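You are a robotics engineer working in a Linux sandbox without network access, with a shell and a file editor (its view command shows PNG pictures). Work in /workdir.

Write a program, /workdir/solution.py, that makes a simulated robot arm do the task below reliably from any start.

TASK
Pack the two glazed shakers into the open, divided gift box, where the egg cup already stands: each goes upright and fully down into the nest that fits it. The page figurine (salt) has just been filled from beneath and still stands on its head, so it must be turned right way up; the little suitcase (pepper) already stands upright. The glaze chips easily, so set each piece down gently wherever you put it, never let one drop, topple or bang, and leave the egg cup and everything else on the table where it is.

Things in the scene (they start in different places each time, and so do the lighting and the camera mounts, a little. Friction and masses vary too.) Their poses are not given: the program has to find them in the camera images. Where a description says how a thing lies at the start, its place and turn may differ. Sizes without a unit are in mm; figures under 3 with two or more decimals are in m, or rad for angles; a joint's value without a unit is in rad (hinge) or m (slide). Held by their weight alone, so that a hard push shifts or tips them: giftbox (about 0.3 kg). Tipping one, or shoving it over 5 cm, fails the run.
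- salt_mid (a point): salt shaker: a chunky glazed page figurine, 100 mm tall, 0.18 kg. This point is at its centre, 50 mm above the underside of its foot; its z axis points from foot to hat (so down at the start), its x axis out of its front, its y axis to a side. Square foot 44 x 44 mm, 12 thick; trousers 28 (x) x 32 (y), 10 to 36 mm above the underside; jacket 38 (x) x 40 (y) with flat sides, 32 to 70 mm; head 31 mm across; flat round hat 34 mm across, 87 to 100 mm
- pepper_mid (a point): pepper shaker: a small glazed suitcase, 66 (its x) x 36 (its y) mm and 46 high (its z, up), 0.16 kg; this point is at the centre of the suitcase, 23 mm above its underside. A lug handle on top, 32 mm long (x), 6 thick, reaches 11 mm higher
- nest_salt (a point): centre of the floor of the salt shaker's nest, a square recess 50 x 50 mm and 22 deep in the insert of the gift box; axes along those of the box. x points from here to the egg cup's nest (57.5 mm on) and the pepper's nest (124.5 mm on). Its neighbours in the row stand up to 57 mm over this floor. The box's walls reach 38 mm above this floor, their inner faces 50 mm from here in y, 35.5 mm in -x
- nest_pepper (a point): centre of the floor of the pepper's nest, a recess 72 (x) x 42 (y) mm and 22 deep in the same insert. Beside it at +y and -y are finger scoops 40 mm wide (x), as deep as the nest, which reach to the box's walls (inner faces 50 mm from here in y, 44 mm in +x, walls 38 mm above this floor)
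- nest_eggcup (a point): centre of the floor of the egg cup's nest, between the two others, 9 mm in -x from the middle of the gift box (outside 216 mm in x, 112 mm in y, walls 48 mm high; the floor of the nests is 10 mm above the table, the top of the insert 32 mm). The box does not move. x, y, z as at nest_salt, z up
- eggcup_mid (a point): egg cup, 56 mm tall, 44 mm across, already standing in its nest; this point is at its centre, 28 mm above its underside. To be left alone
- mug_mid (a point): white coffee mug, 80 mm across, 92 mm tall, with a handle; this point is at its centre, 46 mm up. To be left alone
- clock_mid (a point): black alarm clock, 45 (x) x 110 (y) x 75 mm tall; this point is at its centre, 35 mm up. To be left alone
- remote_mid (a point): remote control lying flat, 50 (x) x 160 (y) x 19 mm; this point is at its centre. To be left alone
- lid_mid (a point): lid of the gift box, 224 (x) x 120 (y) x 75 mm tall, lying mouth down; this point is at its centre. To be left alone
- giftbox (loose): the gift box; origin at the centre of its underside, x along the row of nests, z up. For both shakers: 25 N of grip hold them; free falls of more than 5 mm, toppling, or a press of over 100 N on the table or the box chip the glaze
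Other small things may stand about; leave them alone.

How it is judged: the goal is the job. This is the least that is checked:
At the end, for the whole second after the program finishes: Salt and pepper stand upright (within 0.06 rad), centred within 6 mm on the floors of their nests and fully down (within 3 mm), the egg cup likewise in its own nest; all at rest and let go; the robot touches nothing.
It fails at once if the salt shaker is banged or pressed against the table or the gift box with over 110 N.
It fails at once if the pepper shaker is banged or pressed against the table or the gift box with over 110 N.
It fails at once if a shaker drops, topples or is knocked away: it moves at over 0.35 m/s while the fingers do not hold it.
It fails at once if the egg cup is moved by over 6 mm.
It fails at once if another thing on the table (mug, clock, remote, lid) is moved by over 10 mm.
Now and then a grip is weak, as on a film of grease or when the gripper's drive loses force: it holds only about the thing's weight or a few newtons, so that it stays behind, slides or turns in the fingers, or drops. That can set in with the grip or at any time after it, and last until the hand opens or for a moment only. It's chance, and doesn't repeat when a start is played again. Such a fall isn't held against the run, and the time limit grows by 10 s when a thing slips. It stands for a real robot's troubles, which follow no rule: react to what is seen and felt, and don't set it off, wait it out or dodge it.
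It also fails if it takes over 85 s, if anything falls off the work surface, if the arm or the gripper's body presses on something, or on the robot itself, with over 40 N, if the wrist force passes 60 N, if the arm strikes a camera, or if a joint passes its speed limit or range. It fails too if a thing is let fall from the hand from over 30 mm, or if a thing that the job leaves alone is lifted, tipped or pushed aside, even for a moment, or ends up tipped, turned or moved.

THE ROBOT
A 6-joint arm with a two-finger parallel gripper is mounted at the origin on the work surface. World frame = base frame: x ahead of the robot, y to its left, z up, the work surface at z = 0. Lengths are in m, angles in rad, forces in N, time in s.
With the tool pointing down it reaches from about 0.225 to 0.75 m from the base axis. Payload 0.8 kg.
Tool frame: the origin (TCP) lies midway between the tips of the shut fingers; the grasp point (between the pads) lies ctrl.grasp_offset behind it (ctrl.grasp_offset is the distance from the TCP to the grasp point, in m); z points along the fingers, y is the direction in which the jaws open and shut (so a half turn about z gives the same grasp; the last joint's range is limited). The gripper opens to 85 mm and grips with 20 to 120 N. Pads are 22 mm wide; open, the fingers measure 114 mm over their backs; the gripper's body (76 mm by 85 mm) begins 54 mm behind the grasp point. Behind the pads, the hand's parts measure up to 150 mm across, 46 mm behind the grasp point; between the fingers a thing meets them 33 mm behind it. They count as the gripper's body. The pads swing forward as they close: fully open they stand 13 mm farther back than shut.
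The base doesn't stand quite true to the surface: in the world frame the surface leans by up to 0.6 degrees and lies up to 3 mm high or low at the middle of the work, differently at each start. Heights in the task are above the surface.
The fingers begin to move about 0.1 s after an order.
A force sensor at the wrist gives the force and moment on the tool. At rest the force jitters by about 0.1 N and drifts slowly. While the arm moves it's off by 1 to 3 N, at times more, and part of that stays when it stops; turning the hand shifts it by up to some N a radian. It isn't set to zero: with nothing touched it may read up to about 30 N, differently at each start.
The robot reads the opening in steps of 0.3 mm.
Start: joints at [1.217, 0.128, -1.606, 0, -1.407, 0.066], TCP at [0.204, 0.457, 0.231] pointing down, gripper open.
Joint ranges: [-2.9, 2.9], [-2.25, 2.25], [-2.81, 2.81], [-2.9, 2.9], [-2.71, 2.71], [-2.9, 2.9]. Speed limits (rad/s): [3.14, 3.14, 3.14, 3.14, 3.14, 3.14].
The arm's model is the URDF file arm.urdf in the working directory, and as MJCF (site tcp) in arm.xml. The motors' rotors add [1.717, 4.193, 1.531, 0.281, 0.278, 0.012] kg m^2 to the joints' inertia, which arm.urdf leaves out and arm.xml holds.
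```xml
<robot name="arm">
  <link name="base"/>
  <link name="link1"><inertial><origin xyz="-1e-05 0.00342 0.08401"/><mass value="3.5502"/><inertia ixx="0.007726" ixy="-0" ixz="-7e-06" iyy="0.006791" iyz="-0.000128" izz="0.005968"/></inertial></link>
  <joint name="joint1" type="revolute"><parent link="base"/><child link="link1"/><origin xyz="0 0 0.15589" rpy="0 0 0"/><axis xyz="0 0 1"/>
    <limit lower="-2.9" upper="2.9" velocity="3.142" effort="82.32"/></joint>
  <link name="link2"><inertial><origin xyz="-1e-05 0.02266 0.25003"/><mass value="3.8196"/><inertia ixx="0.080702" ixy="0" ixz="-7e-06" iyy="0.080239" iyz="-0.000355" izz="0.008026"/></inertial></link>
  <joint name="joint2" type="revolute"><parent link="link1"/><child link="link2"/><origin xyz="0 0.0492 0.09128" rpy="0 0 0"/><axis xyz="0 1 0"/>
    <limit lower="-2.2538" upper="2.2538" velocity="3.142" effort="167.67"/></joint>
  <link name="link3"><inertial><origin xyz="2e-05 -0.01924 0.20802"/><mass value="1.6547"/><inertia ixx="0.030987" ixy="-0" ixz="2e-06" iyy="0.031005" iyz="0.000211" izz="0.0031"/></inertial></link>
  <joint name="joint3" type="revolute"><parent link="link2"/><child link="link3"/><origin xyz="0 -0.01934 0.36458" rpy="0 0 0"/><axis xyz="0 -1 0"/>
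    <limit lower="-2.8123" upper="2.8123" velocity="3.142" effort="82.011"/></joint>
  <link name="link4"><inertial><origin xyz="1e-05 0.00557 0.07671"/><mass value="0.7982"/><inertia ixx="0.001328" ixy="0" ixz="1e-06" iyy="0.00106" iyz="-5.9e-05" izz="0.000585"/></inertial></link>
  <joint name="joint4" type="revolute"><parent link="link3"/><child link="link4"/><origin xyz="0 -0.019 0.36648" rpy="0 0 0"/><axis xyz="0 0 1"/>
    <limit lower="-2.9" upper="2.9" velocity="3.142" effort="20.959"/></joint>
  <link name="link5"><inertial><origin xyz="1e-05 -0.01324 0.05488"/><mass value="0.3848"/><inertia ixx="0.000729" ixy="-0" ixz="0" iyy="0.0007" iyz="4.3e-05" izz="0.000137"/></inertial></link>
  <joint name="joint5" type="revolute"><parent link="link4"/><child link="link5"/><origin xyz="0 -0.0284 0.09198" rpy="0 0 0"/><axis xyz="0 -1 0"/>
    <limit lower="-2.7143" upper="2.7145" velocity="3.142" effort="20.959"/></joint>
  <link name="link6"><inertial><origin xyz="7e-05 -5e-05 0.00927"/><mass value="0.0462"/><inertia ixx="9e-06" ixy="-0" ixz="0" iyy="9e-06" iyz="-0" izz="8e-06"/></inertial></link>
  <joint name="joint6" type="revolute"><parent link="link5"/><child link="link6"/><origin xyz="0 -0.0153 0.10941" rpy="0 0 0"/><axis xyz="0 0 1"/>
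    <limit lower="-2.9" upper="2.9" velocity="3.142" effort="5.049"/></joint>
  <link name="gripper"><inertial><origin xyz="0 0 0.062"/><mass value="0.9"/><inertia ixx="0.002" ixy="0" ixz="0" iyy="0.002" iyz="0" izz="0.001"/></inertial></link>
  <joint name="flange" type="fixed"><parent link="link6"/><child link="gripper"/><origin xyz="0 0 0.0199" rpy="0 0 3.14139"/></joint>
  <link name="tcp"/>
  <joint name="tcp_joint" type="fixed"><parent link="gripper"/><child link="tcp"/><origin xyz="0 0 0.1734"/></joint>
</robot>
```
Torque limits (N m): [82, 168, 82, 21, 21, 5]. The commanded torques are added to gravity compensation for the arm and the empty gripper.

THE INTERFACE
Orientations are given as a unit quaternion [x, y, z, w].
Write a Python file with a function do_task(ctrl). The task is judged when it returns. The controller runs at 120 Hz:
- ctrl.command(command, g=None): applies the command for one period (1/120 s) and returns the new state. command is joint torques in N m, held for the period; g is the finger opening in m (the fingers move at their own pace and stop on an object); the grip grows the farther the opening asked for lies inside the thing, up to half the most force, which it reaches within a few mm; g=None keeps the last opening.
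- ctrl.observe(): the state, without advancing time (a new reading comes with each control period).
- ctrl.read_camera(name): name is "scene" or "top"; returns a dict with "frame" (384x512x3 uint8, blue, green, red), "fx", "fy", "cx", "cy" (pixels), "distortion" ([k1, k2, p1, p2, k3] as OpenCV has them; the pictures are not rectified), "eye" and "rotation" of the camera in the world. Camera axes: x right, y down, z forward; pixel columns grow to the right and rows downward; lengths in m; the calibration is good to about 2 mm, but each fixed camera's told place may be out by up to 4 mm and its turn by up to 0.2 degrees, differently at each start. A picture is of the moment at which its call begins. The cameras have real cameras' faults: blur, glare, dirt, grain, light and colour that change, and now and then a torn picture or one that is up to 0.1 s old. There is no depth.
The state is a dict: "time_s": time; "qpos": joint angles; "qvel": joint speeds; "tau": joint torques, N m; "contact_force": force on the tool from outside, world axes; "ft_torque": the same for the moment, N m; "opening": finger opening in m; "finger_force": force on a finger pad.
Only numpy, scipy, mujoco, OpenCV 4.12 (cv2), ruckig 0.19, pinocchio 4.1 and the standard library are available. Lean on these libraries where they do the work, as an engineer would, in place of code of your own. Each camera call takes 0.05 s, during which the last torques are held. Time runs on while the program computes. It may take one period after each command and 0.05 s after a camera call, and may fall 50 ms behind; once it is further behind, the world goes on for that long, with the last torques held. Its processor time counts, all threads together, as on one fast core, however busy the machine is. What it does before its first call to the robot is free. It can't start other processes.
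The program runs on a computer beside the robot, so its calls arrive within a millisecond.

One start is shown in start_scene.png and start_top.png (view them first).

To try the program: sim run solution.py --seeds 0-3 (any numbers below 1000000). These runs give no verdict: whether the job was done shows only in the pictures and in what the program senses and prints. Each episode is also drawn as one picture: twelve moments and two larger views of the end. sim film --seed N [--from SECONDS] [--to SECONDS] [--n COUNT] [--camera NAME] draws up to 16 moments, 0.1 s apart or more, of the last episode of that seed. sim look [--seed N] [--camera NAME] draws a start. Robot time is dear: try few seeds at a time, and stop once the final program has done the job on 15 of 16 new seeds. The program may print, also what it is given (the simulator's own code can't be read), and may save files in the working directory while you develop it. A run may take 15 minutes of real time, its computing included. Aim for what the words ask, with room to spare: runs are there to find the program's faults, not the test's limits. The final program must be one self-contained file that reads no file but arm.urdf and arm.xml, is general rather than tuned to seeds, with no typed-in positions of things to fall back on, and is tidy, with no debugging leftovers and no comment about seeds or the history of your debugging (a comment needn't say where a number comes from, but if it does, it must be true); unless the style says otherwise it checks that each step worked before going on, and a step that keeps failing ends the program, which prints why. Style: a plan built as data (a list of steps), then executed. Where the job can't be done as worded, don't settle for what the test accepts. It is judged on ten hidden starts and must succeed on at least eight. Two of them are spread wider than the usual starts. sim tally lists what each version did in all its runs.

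View /workdir/start_scene.png

View /workdir/start_top.png

```bash
cd /workdir; ls -la; cat arm.xml; sim --help; sim run --help; nproc; python -V
```

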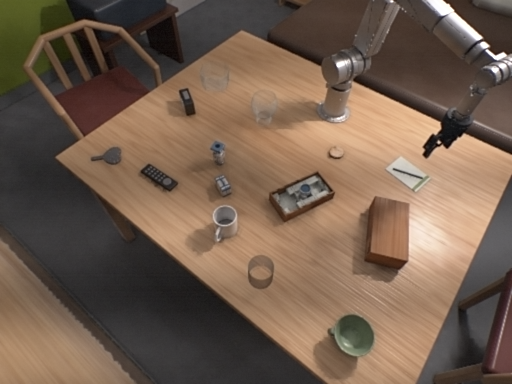

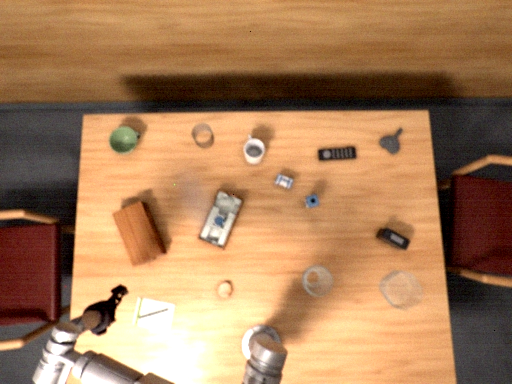

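```text
total 592
drwxr-xr-x  3 agent agent   4096 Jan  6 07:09 .
drwxr-xr-x 23 root  root    4096 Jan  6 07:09 ..
-rw-r--r--  1 agent agent   3029 Jan  1  1970 arm.urdf
-rw-r--r--  1 agent agent   2066 Jan  1  1970 arm.xml
drwxr-xr-x  2 agent agent   4096 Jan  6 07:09 pics
-rw-r--r--  1 agent agent 257676 Jan  1  1970 start_scene.png
-rw-r--r--  1 agent agent 323681 Jan  1  1970 start_top.png
<mujoco model="arm">
  <compiler angle="radian" eulerseq="XYZ"/>
  <worldbody>
    <body name="link1" pos="0 0 0.15589" euler="0 0 0">
      <joint name="joint1" axis="0 0 1" range="-2.9 2.9" armature="1.72"/>
      <inertial pos="-1e-05 0.00342 0.08401" mass="3.5502" fullinertia="0.007726 0.006791 0.005968 -0 -7e-06 -0.000128"/>
      <body name="link2" pos="0 0.0492 0.09128" euler="0 0 0">
        <joint name="joint2" axis="0 1 0" range="-2.2538 2.2538" armature="4.19"/>
        <inertial pos="-1e-05 0.02266 0.25003" mass="3.8196" fullinertia="0.080702 0.080239 0.008026 0 -7e-06 -0.000355"/>
        <body name="link3" pos="0 -0.01934 0.36458" euler="0 0 0">
          <joint name="joint3" axis="0 -1 0" range="-2.8123 2.8123" armature="1.53"/>
          <inertial pos="2e-05 -0.01924 0.20802" mass="1.6547" fullinertia="0.030987 0.031005 0.0031 -0 2e-06 0.000211"/>
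          <body name="link4" pos="0 -0.019 0.36648" euler="0 0 0">
            <joint name="joint4" axis="0 0 1" range="-2.9 2.9" armature="0.281"/>
            <inertial pos="1e-05 0.00557 0.07671" mass="0.7982" fullinertia="0.001328 0.00106 0.000585 0 1e-06 -5.9e-05"/>
            <body name="link5" pos="0 -0.0284 0.09198" euler="0 0 0">
              <joint name="joint5" axis="0 -1 0" range="-2.7143 2.7145" armature="0.278"/>
              <inertial pos="1e-05 -0.01324 0.05488" mass="0.3848" fullinertia="0.000729 0.0007 0.000137 -0 0 4.3e-05"/>
              <body name="link6" pos="0 -0.0153 0.10941" euler="0 0 0">
                <joint name="joint6" axis="0 0 1" range="-2.9 2.9" armature="0.0121"/>
                <inertial pos="7e-05 -5e-05 0.00927" mass="0.0462" fullinertia="9e-06 9e-06 8e-06 -0 0 -0"/>
                <body name="gripper" pos="0 0 0.0199" euler="0 0 3.14139">
                  <inertial pos="0 0 0.062" mass="0.9" diaginertia="0.002 0.002 0.001"/>
                  <site name="tcp" pos="0 0 0.1734"/>
                </body>
              </body>
            </body>
          </body>
        </body>
      </body>
    </body>
  </worldbody>
</mujoco>usage: sim [-h] {run,look,film,tally} ...

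positional arguments:
  {run,look,film,tally}

options:
  -h, --help            show this help message and exit
usage: sim run [-h] [--seeds SEEDS] [--film] program

positional arguments:
  program

options:
  -h, --help     show this help message and exit
  --seeds SEEDS
  --film
4
Python 3.13.15
```

```bash
cd /workdir; sim look --help; sim film --help; sim tally; for s in 1 2; do sim look --seed $s; done; ls pics; python -c "import mujoco,cv2,scipy,numpy;print(mujoco.__version__,scipy.__version__,numpy.__version__)"; pip list 2>/dev/null
```

```text
usage: sim look [-h] [--seed SEED] [--camera CAMERA]

options:
  -h, --help       show this help message and exit
  --seed SEED
  --camera CAMERA
usage: sim film [-h] [--seed SEED] [--from START] [--to STOP] [--n N]
                [--camera CAMERA]

options:
  -h, --help       show this help message and exit
  --seed SEED
  --from START
  --to STOP
  --n N
  --camera CAMERA
no runs yet
picture: /workdir/pics/look_1.png
picture: /workdir/pics/look_2.png
look_1.png
look_2.png
3.10.0 1.16.1 2.3.5
```

View /workdir/pics/look_1.png

View /workdir/pics/look_2.png

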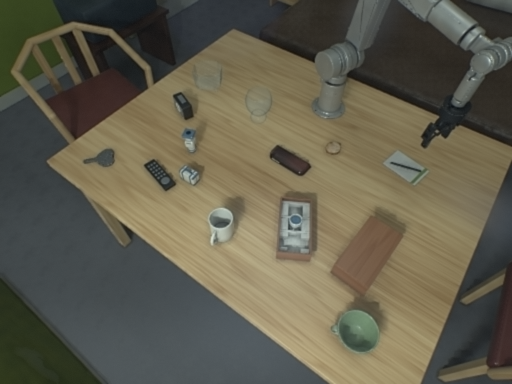

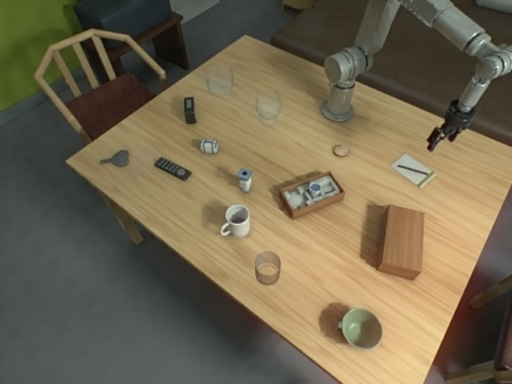

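```bash
cd /workdir; mkdir -p data; cat > cap.py <<'E'
import numpy as np, pickle, time, os
def do_task(ctrl):
    s=ctrl.observe(); q0=np.array(s['qpos'])
    print(s, ctrl.grasp_offset, [a for a in dir(ctrl) if not a.startswith('_')])
    out={'scene':[],'top':[]}
    for i in range(8):
        for c in out:
            out[c].append(ctrl.read_camera(c))
            s=ctrl.command(np.zeros(6))
    print({k:v for k,v in out['top'][0].items() if k!='frame'})
    print({k:v for k,v in out['scene'][0].items() if k!='frame'})
    print(s)
    pickle.dump(out,open('data/cap_%d.pkl'%time.time_ns(),'wb'))
E
sim run cap.py --seeds 0-11 | cut -c1-900 | head -40; ls data
```

```text
seed 0: ran (2.23 s)
  peaks (forces smoothed over 0.04 s; joint_speed as a share of its limit): {'wrist_N': 0.01, 'joint_speed': 0.0}
  printed:
    {'time_s': 0.0, 'qpos': array([ 1.21669971e+00,  1.28615548e-01, -1.60729861e+00,  1.36500649e-04,
           -1.40698630e+00,  6.58954170e-02]), 'qvel': array([ 6.74815983e-04, -3.89841728e-04, -1.36329262e-03, -5.65025617e-04,
           -1.11997376e-03, -4.44745371e-05]), 'tau': array([ 8.85754565e-03, -1.56059873e+01,  1.26858344e+01, -5.55692292e-01,
           -2.35785415e-02,  1.50314419e-02]), 'contact_force': array([  6.23224708,  12.15550168, -20.37176344]), 'ft_torque': array([ 0.28902463, -0.36452681, -0.12794151]), 'finger_force': 0.0, 'opening': 0.08533} 0.0187 ['MotionError', 'command', 'grasp_offset', 'observe', 'read_camera']
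    {'fx': 314.064, 'fy': 313.624, 'cx': 254.132, 'cy': 191.652, 'distortion': array([-0.05533,  0.06123, -0.00026,  0.00124, -0.02078]), 'eye': array([0.38987563, 0.0079648 , 1.27085992]), 'rotation': array([-0.70202257,  0.70641104, -0.06262566,  0.065006  ])}
    {'fx': 342.1653333333333, 'fy': 342.1653333333333, 'cx': 255.5, 'cy': 191.5, 'distortion': array([-0.05,  0.06,  0.  ,  0.  ,  0.  ]), 'eye': array([1.15003389, 0.45762253, 1.08823747]), 'rotation': array([ 0.41214892,  0.86255761, -0.26236727, -0.13149542])}
    {'time_s': 0.9333, 'qpos': array([ 1.21670028e+00,  1.28616476e-01, -1.60730474e+00,  1.36282411e-04,
           -1.40698806e+00,  6.59011264e-02]), 'qvel': array([-6.24705502e-04,  1.15384371e-04,  7.50224871e-05,  7.62589367e-04,
            6.01542841e-04, -3.10646802e-05]), 'tau': array([ 1.55187312e-03, -1.56693803e+01,  1.26494541e+01, -5.17309601e-01,
           -2.22730477e-02, -5.80786178e-03]), 'contact_force': array([  6.18216558,  12.27437047, -20.61812705]), 'ft_torque': array([ 0.2917051 , -0.35515017, -0.12814734]), 'finger_force': 0.0, 'opening': 0.08533}
seed 1: ran (2.23 s)
  peaks (forces smoothed over 0.04 s; joint_speed as a share of its limit): {'wrist_N': 0.02, 'joint_speed': 0.0}
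  printed:
    {'time_s': 0.0, 'qpos': array([ 1.21670868e+00,  1.28613693e-01, -1.60730412e+00,  1.38320656e-04,
           -1.40698983e+00,  6.59010024e-02]), 'qvel': array([-2.53143098e-04,  2.63907029e-04, -1.16470883e-03, -6.14298916e-05,
            1.45942773e-03,  1.12616832e-03]), 'tau': array([ -0.0913533 , -15.49514454,  12.73842035,  -0.56150714,
             0.03412423,   0.03497952]), 'contact_force': array([  1.85909007, -11.46190834,  -5.24972737]), 'ft_torque': array([-0.11439222,  0.05479629, -0.14410363]), 'finger_force': 0.0, 'opening': 0.08533} 0.0187 ['MotionError', 'command', 'grasp_offset', 'observe', 'read_camera']
    {'fx': 314.064, 'fy': 313.624, 'cx': 254.132, 'cy': 191.652, 'distortion': array([-0.05533,  0.06123, -0.00026,  0.00124, -0.02078]), 'eye': array([0.38532418, 0.02556424, 1.29258662]), 'rotation': array([-0.69709433,  0.71131056, -0.063279  ,  0.06397305])}
    {'fx': 342.1653333333333, 'fy': 342.1653333333333, 'cx': 255.5, 'cy': 191.5, 'distortion': array([-0.05,  0.06,  0.  ,  0.  ,  0.  ]), 'eye': array([1.1604134 , 0.44224637, 1.04183101]), 'rotation': array([ 0.42773622,  0.85285856, -0.26540778, -0.13868204])}
    {'time_s': 0.9333, 'qpos': array([ 1.21670649e+00,  1.28613266e-01, -1.60730434e+00,  1.35712992e-04,
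           -1.40699078e+00,  6.58979091e-02]), 'qvel': array([ 0.00085221,  0.00095928, -0.0009075 , -0.00077909,  0.00043156,
            0.00092373]), 'tau': array([-1.32494757e-01, -1.55449950e+01,  1.26671200e+01, -5.05581386e-01,
           -7.44015086e-03, -4.13547844e-02]), 'contact_force': array([  1.73469777, -11.21589784,  -5.22667924]), 'ft_torque': array([-0.12011099,  0.05428077, -0.14464439]), 'finger_force': 0.0, 'opening': 0.08533}
seed 2: ran (2.23 s)
  peaks (forces smoothed over 0.04 s; joint_speed as a share of its limit): {'wrist_N': 0.02, 'joint_speed': 0.0}
  printed:
    {'time_s': 0.0, 'qpos': array([ 1.21670294e+00,  1.28618582e-01, -1.60729986e+00,  1.34804130e-04,
           -1.40698690e+00,  6.59029241e-02]), 'qvel': array([-0.00042134, -0.00057388,  0.00083515,  0.00047824,  0.0008098 ,
           -0.00103542]), 'tau': array([  0.0350675 , -15.72481682,  12.67655927,  -0.55356204,
            -0.0239932 ,  -0.02700997]), 'contact_force': array([ -0.46438546,  -4.47153011, -17.44888864]), 'ft_torque': array([ 0.16867579,  0.22987725, -0.06180968]), 'finger_force': 0.0, 'opening': 0.08533} 0.0187 ['MotionError', 'command', 'grasp_offset', 'observe', 'read_camera']
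    {'fx': 314.064, 'fy': 313.624, 'cx': 254.132, 'cy': 191.652, 'distortion': array([-0.05533,  0.06123, -0.00026,  0.00124, -0.02078]), 'eye': array([0.38202399, 0.03379352, 1.29305256]), 'rotation': array([ 0.70982655, -0.69821295,  0.07184135, -0.05902348])}
    {'fx': 342.1653333333333, 'fy': 342.1653333333333, 'cx': 255.5, 'cy': 191.5, 'distortion': array([-0.05,  0.06,  0.  ,  0.  ,  0.  ]), 'eye': array([1.1679011 , 0.46077538, 1.07443034]), 'rotation': array([ 0.41876023,  0.8575879 , -0.27056032, -0.12641192])}
    {'time_s': 0.9333, 'qpos': array([ 1.21670231e+00,  1.28618817e-01, -1.60730508e+00,  1.34487929e-04,
           -1.40698311e+00,  6.59000579e-02]), 'qvel': array([-1.15251445e-03,  3.96392201e-04, -2.59483611e-04,  5.28465345e-04,
           -2.49506233e-05,  7.94393476e-04]), 'tau': array([ 3.69327986e-02, -1.57420980e+01,  1.25797159e+01, -5.16963250e-01,
           -7.97480095e-02,  7.77825662e-03]), 'contact_force': array([ -0.75618528,  -4.47421606, -17.33469929]), 'ft_torque': array([ 0.1655288 ,  0.22295154, -0.05955509]), 'finger_force': 0.0, 'opening': 0.08533}
seed 3: ran (2.23 s)
cap_1799219528307525773.pkl
cap_1799219528545726303.pkl
cap_1799219531012915154.pkl
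cap_1799219531399502395.pkl
cap_1799219541432520121.pkl
cap_1799219541579504449.pkl
cap_1799219545560640450.pkl
cap_1799219546083983788.pkl
```

```bash
cd /workdir; sim tally; ls data; cat > v.py <<'E'
import pickle,glob,numpy as np,cv2
from scipy.spatial.transform import Rotation as R
fs=sorted(glob.glob('data/cap_*.pkl'))
def proj(c,P):
    Rm=R.from_quat(c['rotation']).as_matrix()
    K=np.array([[c['fx'],0,c['cx']],[0,c['fy'],c['cy']],[0,0,1]])
    return cv2.projectPoints((np.array(P,float)-c['eye'])@Rm,np.zeros(3),np.zeros(3),K,c['distortion'])[0][:,0]
if __name__=='__main__':
  for cam in ['top','scene']:
    ims=[]
    for f in fs:
        d=pickle.load(open(f,'rb'))[cam]
        print(f,d[0]['eye'],d[-1]['eye'])
        im=np.median([x['frame'] for x in d],0).astype(np.uint8)
        u,v=proj(d[0],[[.5,0,0]])[0].astype(int)
        ims.append(cv2.resize(im[v-65:v+65,u-100:u+100],None,fx=4,fy=4,interpolation=cv2.INTER_CUBIC))
    for k in range(len(ims)//4):
        a=ims[4*k:4*k+4]
        cv2.imwrite(f'pics/z_{cam}{k}.png',np.vstack([np.hstack(a[:2]),np.hstack(a[2:])]))
E
python v.py
```

View /workdir/pics/z_top0.png

View /workdir/pics/z_scene0.png

View /workdir/pics/z_top1.png

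View /workdir/pics/z_scene1.png

```text
version 1, cap.py: 11 runs, on seeds 0-10; peak wrist force 0 N, highest fall 0 mm, largest shift of a thing to be left alone 0 mm
The program as it stands hasn't run.
cap_1799219528307525773.pkl
cap_1799219528545726303.pkl
cap_1799219531012915154.pkl
cap_1799219531399502395.pkl
cap_1799219541432520121.pkl
cap_1799219541579504449.pkl
cap_1799219545560640450.pkl
cap_1799219546083983788.pkl
cap_1799219553046399607.pkl
cap_1799219553413859286.pkl
cap_1799219555692233575.pkl
data/cap_1799219528307525773.pkl [0.38202399 0.03379352 1.29305256] [0.38202399 0.03379352 1.29305256]
data/cap_1799219528545726303.pkl [0.38532418 0.02556424 1.29258662] [0.38532418 0.02556424 1.29258662]
data/cap_1799219531012915154.pkl [0.38472826 0.02212287 1.29079686] [0.38472826 0.02212287 1.29079686]
data/cap_1799219531399502395.pkl [0.38987563 0.0079648  1.27085992] [0.38987563 0.0079648  1.27085992]
data/cap_1799219541432520121.pkl [0.38289517 0.01433283 1.29945136] [0.38289517 0.01433283 1.29945136]
data/cap_1799219541579504449.pkl [0.38377582 0.02633746 1.28145165] [0.38377582 0.02633746 1.28145165]
data/cap_1799219545560640450.pkl [0.42074894 0.00861935 1.28690435] [0.42074894 0.00861935 1.28690435]
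data/cap_1799219546083983788.pkl [0.3659523  0.00613638 1.27456795] [0.3659523  0.00613638 1.27456795]
data/cap_1799219553046399607.pkl [0.41005541 0.03599622 1.28548157] [0.41005541 0.03599622 1.28548157]
data/cap_1799219553413859286.pkl [0.39139176 0.02832169 1.29526574] [0.39139176 0.02832169 1.29526574]
data/cap_1799219555692233575.pkl [0.41909463 0.01204579 1.3035163 ] [0.41909463 0.01204579 1.3035163 ]
data/cap_1799219528307525773.pkl [1.1679011  0.46077538 1.07443034] [1.1679011  0.46077538 1.07443034]
data/cap_1799219528545726303.pkl [1.1604134  0.44224637 1.04183101] [1.1604134  0.44224637 1.04183101]
data/cap_1799219531012915154.pkl [1.15769997 0.44923342 1.07653294] [1.15769997 0.44923342 1.07653294]
data/cap_1799219531399502395.pkl [1.15003389 0.45762253 1.08823747] [1.15003389 0.45762253 1.08823747]
data/cap_1799219541432520121.pkl [1.17243379 0.4799024  1.06889656] [1.17243379 0.4799024  1.06889656]
data/cap_1799219541579504449.pkl [1.15541657 0.44099861 1.07258445] [1.15541657 0.44099861 1.07258445]
data/cap_1799219545560640450.pkl [1.15870215 0.45431823 1.07528499] [1.15870215 0.45431823 1.07528499]
data/cap_1799219546083983788.pkl [1.1397062  0.43631872 1.05275652] [1.1397062  0.43631872 1.05275652]
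data/cap_1799219553046399607.pkl [1.18562386 0.46256095 1.04256614] [1.18562386 0.46256095 1.04256614]
data/cap_1799219553413859286.pkl [1.16569027 0.47337782 1.05078219] [1.16569027 0.47337782 1.05078219]
data/cap_1799219555692233575.pkl [1.16028148 0.46271495 1.06732277] [1.16028148 0.46271495 1.06732277]
```

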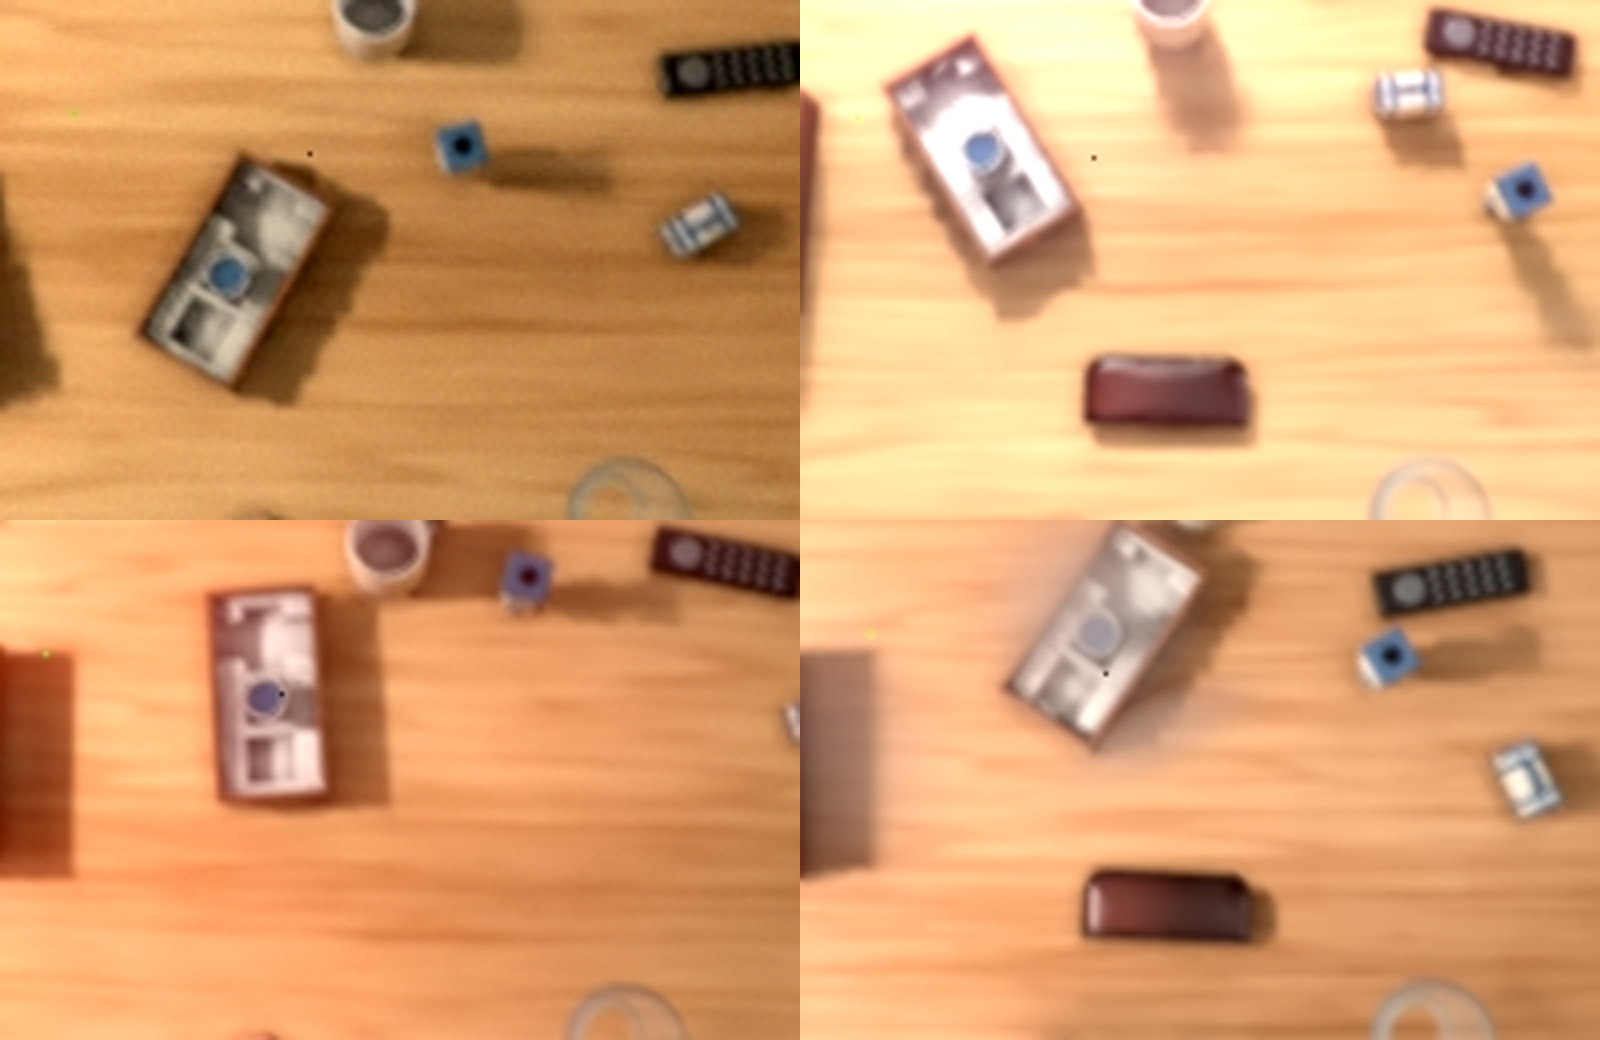

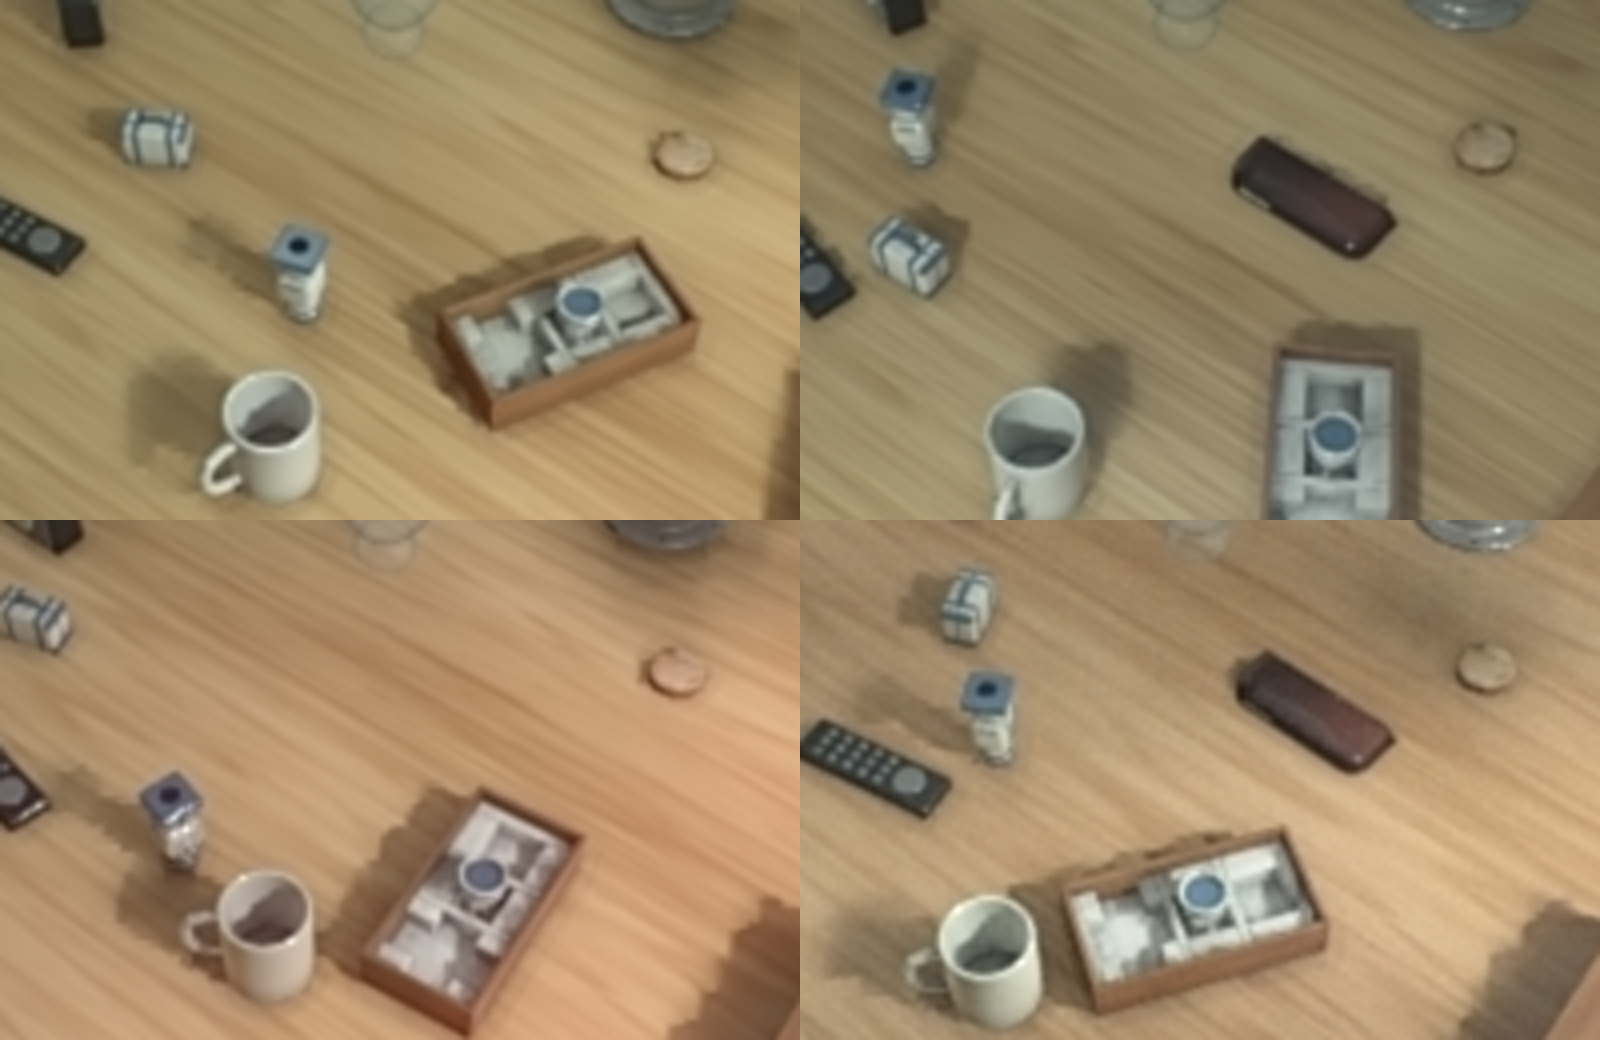

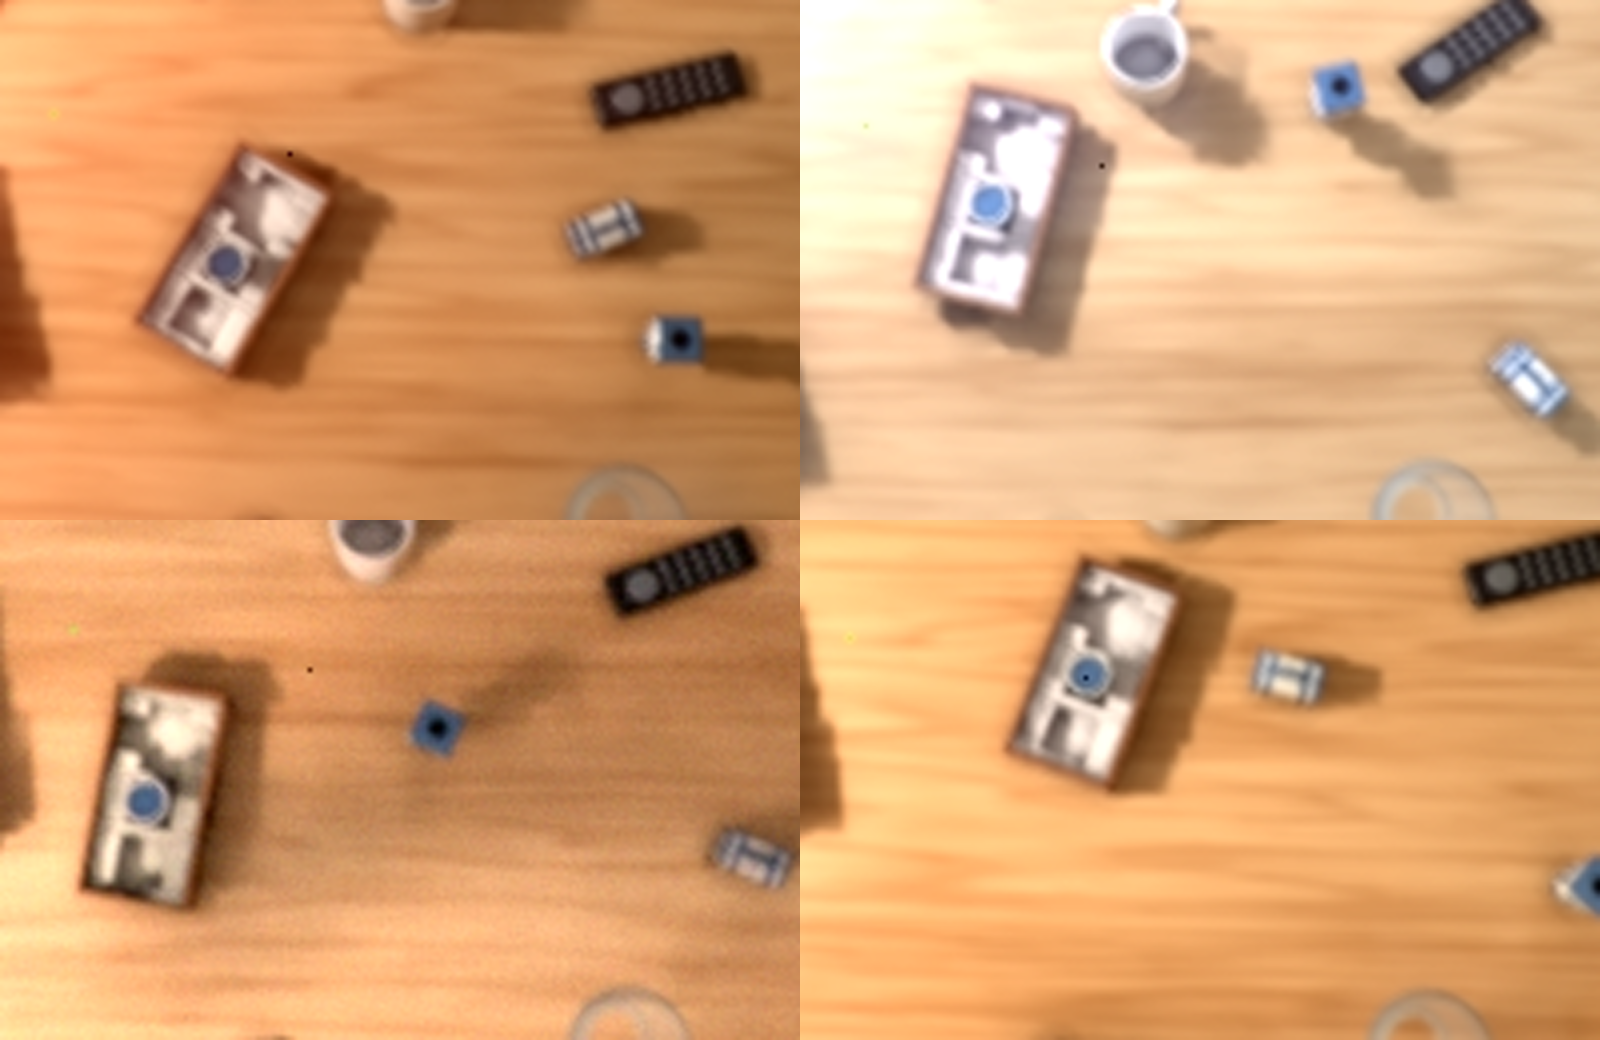

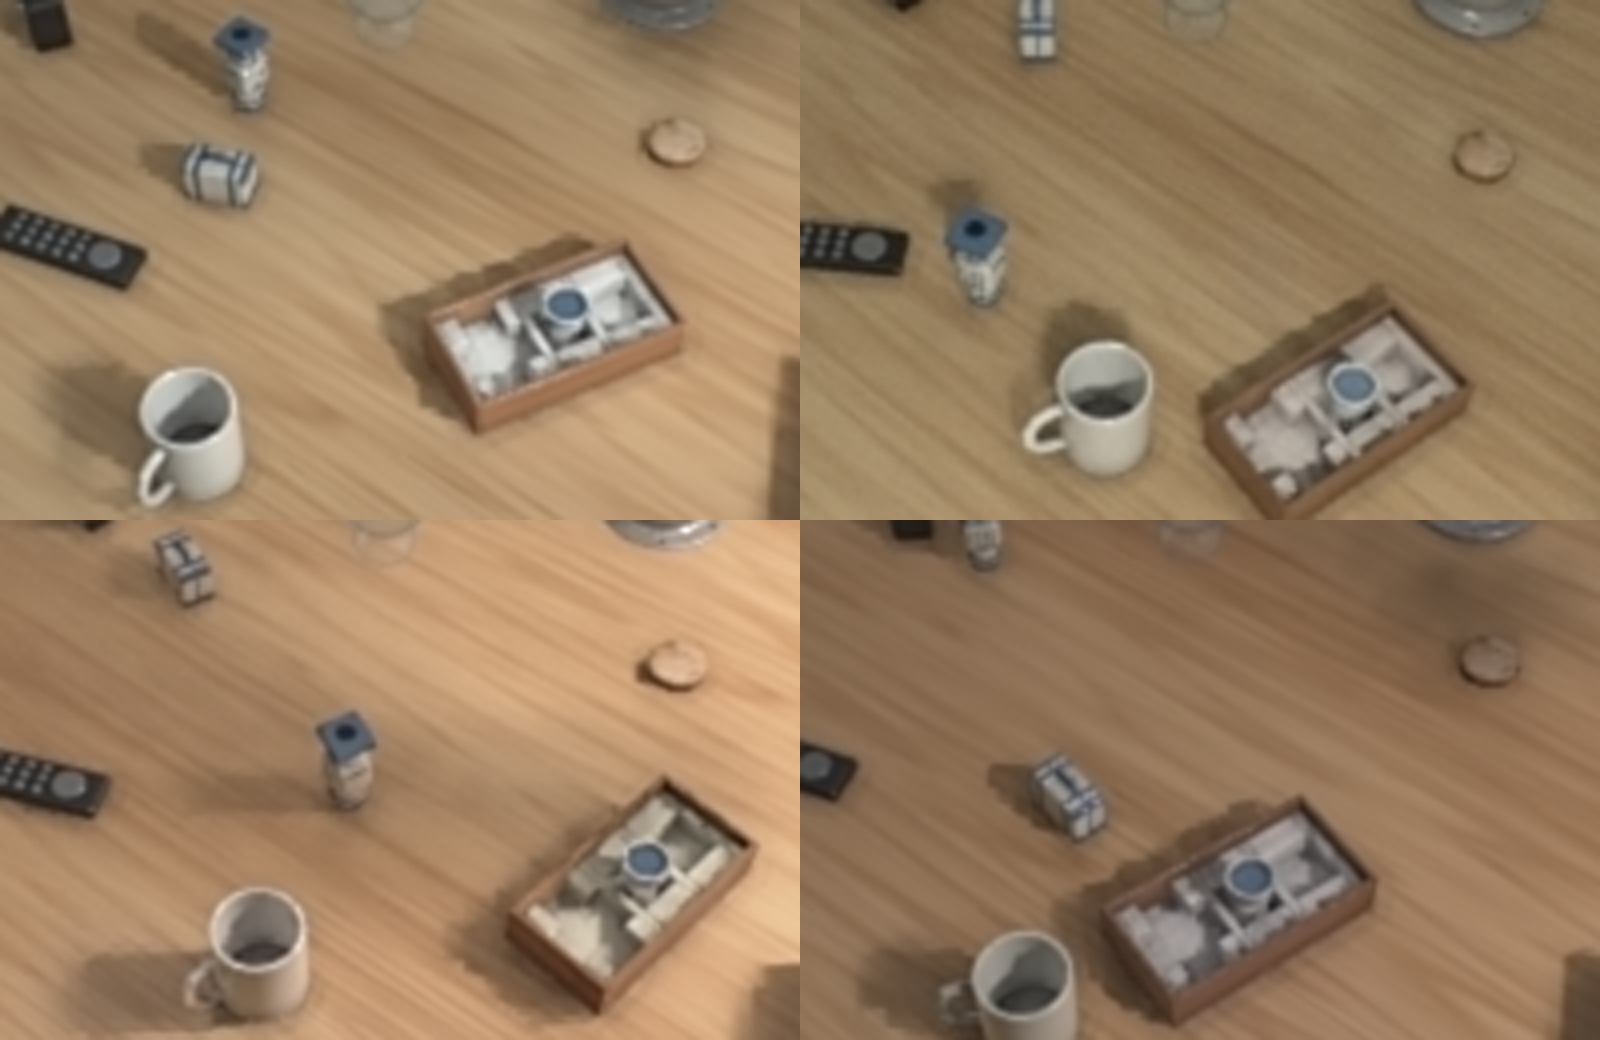

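```bash
cd /workdir; cat > t1.py <<'E'
import numpy as np, pickle, time, mujoco
from scipy.spatial.transform import Rotation as R
m=mujoco.MjModel.from_xml_path('arm.xml'); d=mujoco.MjData(m)
def fk(q):
    d.qpos[:]=q; mujoco.mj_kinematics(m,d); mujoco.mj_comPos(m,d)
    return d.site_xpos[0].copy(), d.site_xmat[0].reshape(3,3).copy()
def ik(p,Rm,q):
    q=q.copy(); J=np.zeros((6,6))
    for i in range(200):
        a,B=fk(q); e=np.r_[p-a,R.from_matrix(Rm@B.T).as_rotvec()]
        if np.linalg.norm(e)<1e-6: break
        mujoco.mj_jacSite(m,d,J[:3],J[3:],0)
        dq=J.T@np.linalg.solve(J@J.T+1e-4*np.eye(6),e); q+=dq*min(1,.2/abs(dq).max())
    return q
def tool(az,tilt):
    return (R.from_euler('z',az)*R.from_euler('y',np.pi-tilt)).as_matrix()
m.opt.gravity[:]=0
def do_task(ctrl):
    s=ctrl.observe(); q0=np.array(s['qpos']); log=[]; shots=[]
    I=np.zeros(6); W=np.array([30,30,30,35,35,45.])
    def step(q,v,a,g=None):
        nonlocal s,I
        e=q-s['qpos']; ev=v-s['qvel']
        d.qpos[:]=s['qpos']; d.qvel[:]=v; mujoco.mj_forward(m,d)
        M=np.zeros((6,6)); 
        for i in range(6): mujoco.mj_mulM(m,d,M[i],np.eye(6)[i])
        I+=M@(W**3*.2*e)/120
        tau=M@(a+W**2*e+1.6*W*ev)+d.qfrc_bias+I
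        t=s['time_s']; s0=s
        s=ctrl.command(tau,g)
        log.append(np.r_[t,q,v,a,s0['qpos'],s0['qvel'],tau,s['tau'],s['contact_force'],s['ft_torque'],s['opening'],s['finger_force'],M@a+d.qfrc_bias])
    def move(qa,qb,T,g=None):
        n=int(T*120)
        for i in range(n):
            u=i/n; step(qa+(qb-qa)*(10*u**3-15*u**4+6*u**5),(qb-qa)*(30*u**2-60*u**3+30*u**4)/T,(qb-qa)*(60*u-180*u**2+120*u**3)/T**2,g)
    def shoot(n):
        o={'scene':[],'top':[],'q':s['qpos']}
        for i in range(n):
            for c in ('scene','top'):
                ctrl.command(I); o[c].append(ctrl.read_camera(c))
        o['q2']=ctrl.observe()['qpos']; shots.append(o)
    shoot(5)
    q=q0; print(fk(q0))
    for p,az,t in [((.45,.1,.25),np.pi/2+1.5,0),((.45,0,.16),np.pi/2,.9),((.55,-.15,.16),np.pi/2,.9),((.4,.25,.16),np.pi/2+.3,.9),((.5,0,.2),np.pi/2,0),((.45,0,.16),np.pi/2,-.9),((.55,-.15,.16),np.pi/2,-.9),((.4,-.15,.18),np.pi/2-.5,-.9),((.6,.1,.16),np.pi/2+.4,-.9),((.4,.0,.16),np.pi/2,0)]:
        qb=ik(np.array(p),tool(az,t),q); print(qb.round(2))
        move(q,qb,max(1.,abs(qb-q).max()/1.1),0.); q=qb
        move(q,q,.3); shoot(3); s=ctrl.observe()
    qb=ik(np.array((.4,0,.13)),tool(np.pi/2,0),q); move(q,qb,2.5,.085)
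    pickle.dump((np.array(log),shots),open('data/t1_%d.pkl'%time.time_ns(),'wb'))
E
sim run t1.py --seeds 0-1; ls pics data
```

```text
seed 0: ran (21.17 s, 0.28 s of it while the program computed)
  peaks (forces smoothed over 0.04 s; joint_speed as a share of its limit): {'wrist_N': 2.47, 'joint_speed': 0.55}
  printed:
    (array([0.20364674, 0.45628378, 0.23066669]), array([[ 4.07588156e-01,  9.13165680e-01, -5.79789897e-04],
           [ 9.13164919e-01, -4.07588566e-01, -1.17996980e-03],
           [-1.31382366e-03, -4.85020788e-05, -9.99999136e-01]]))
    [ 0.29  0.01 -1.69 -0.   -1.44  0.36]
    [-0.45  0.33 -1.73  0.79 -1.57  0.92]
    [-0.58  0.74 -1.15  0.74 -1.79  0.95]
    [ 0.09  0.24 -1.84  0.89 -1.41  1.04]
    [ 0.07  0.15 -1.66 -0.   -1.34  1.64]
    [ 0.53  0.33 -1.86 -0.74 -1.53  2.36]
    [ 0.19  0.45 -1.72 -0.91 -1.34  2.15]
    [ 0.16  0.32 -1.82 -0.67 -1.64  2.41]
    [ 0.59  0.55 -1.57 -0.9  -1.37  2.12]
    [ 0.08 -0.1  -2.    0.   -1.24  1.65]
seed 1: ran (20.88 s)
  peaks (forces smoothed over 0.04 s; joint_speed as a share of its limit): {'wrist_N': 2.47, 'joint_speed': 0.55}
  printed:
    (array([0.20364105, 0.45628286, 0.23066505]), array([[ 4.07585328e-01,  9.13166939e-01, -5.83955097e-04],
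           [ 9.13166170e-01, -4.07585744e-01, -1.18609211e-03],
           [-1.32111188e-03, -4.98142953e-05, -9.99999126e-01]]))
    [ 0.29  0.01 -1.69 -0.   -1.44  0.36]
    [-0.45  0.33 -1.73  0.79 -1.57  0.92]
    [-0.58  0.74 -1.15  0.74 -1.79  0.95]
    [ 0.09  0.24 -1.84  0.89 -1.41  1.04]
    [ 0.07  0.15 -1.66 -0.   -1.34  1.64]
    [ 0.53  0.33 -1.86 -0.74 -1.53  2.36]
    [ 0.19  0.45 -1.72 -0.91 -1.34  2.15]
    [ 0.16  0.32 -1.82 -0.67 -1.64  2.41]
    [ 0.59  0.55 -1.57 -0.9  -1.37  2.12]
    [ 0.08 -0.1  -2.    0.   -1.24  1.65]
seed 0 drawn, picture: /workdir/pics/film_13_0.png
seed 1 drawn, picture: /workdir/pics/film_13_1.png
2 run
data:
cap_1799219528307525773.pkl
cap_1799219528545726303.pkl
cap_1799219531012915154.pkl
cap_1799219531399502395.pkl
cap_1799219541432520121.pkl
cap_1799219541579504449.pkl
cap_1799219545560640450.pkl
cap_1799219546083983788.pkl
cap_1799219553046399607.pkl
cap_1799219553413859286.pkl
cap_1799219555692233575.pkl
t1_1799219763247091220.pkl
t1_1799219763981935416.pkl

pics:
film_13_0.png
film_13_1.png
look_1.png
look_2.png
z_scene0.png
z_scene1.png
z_top0.png
z_top1.png
```

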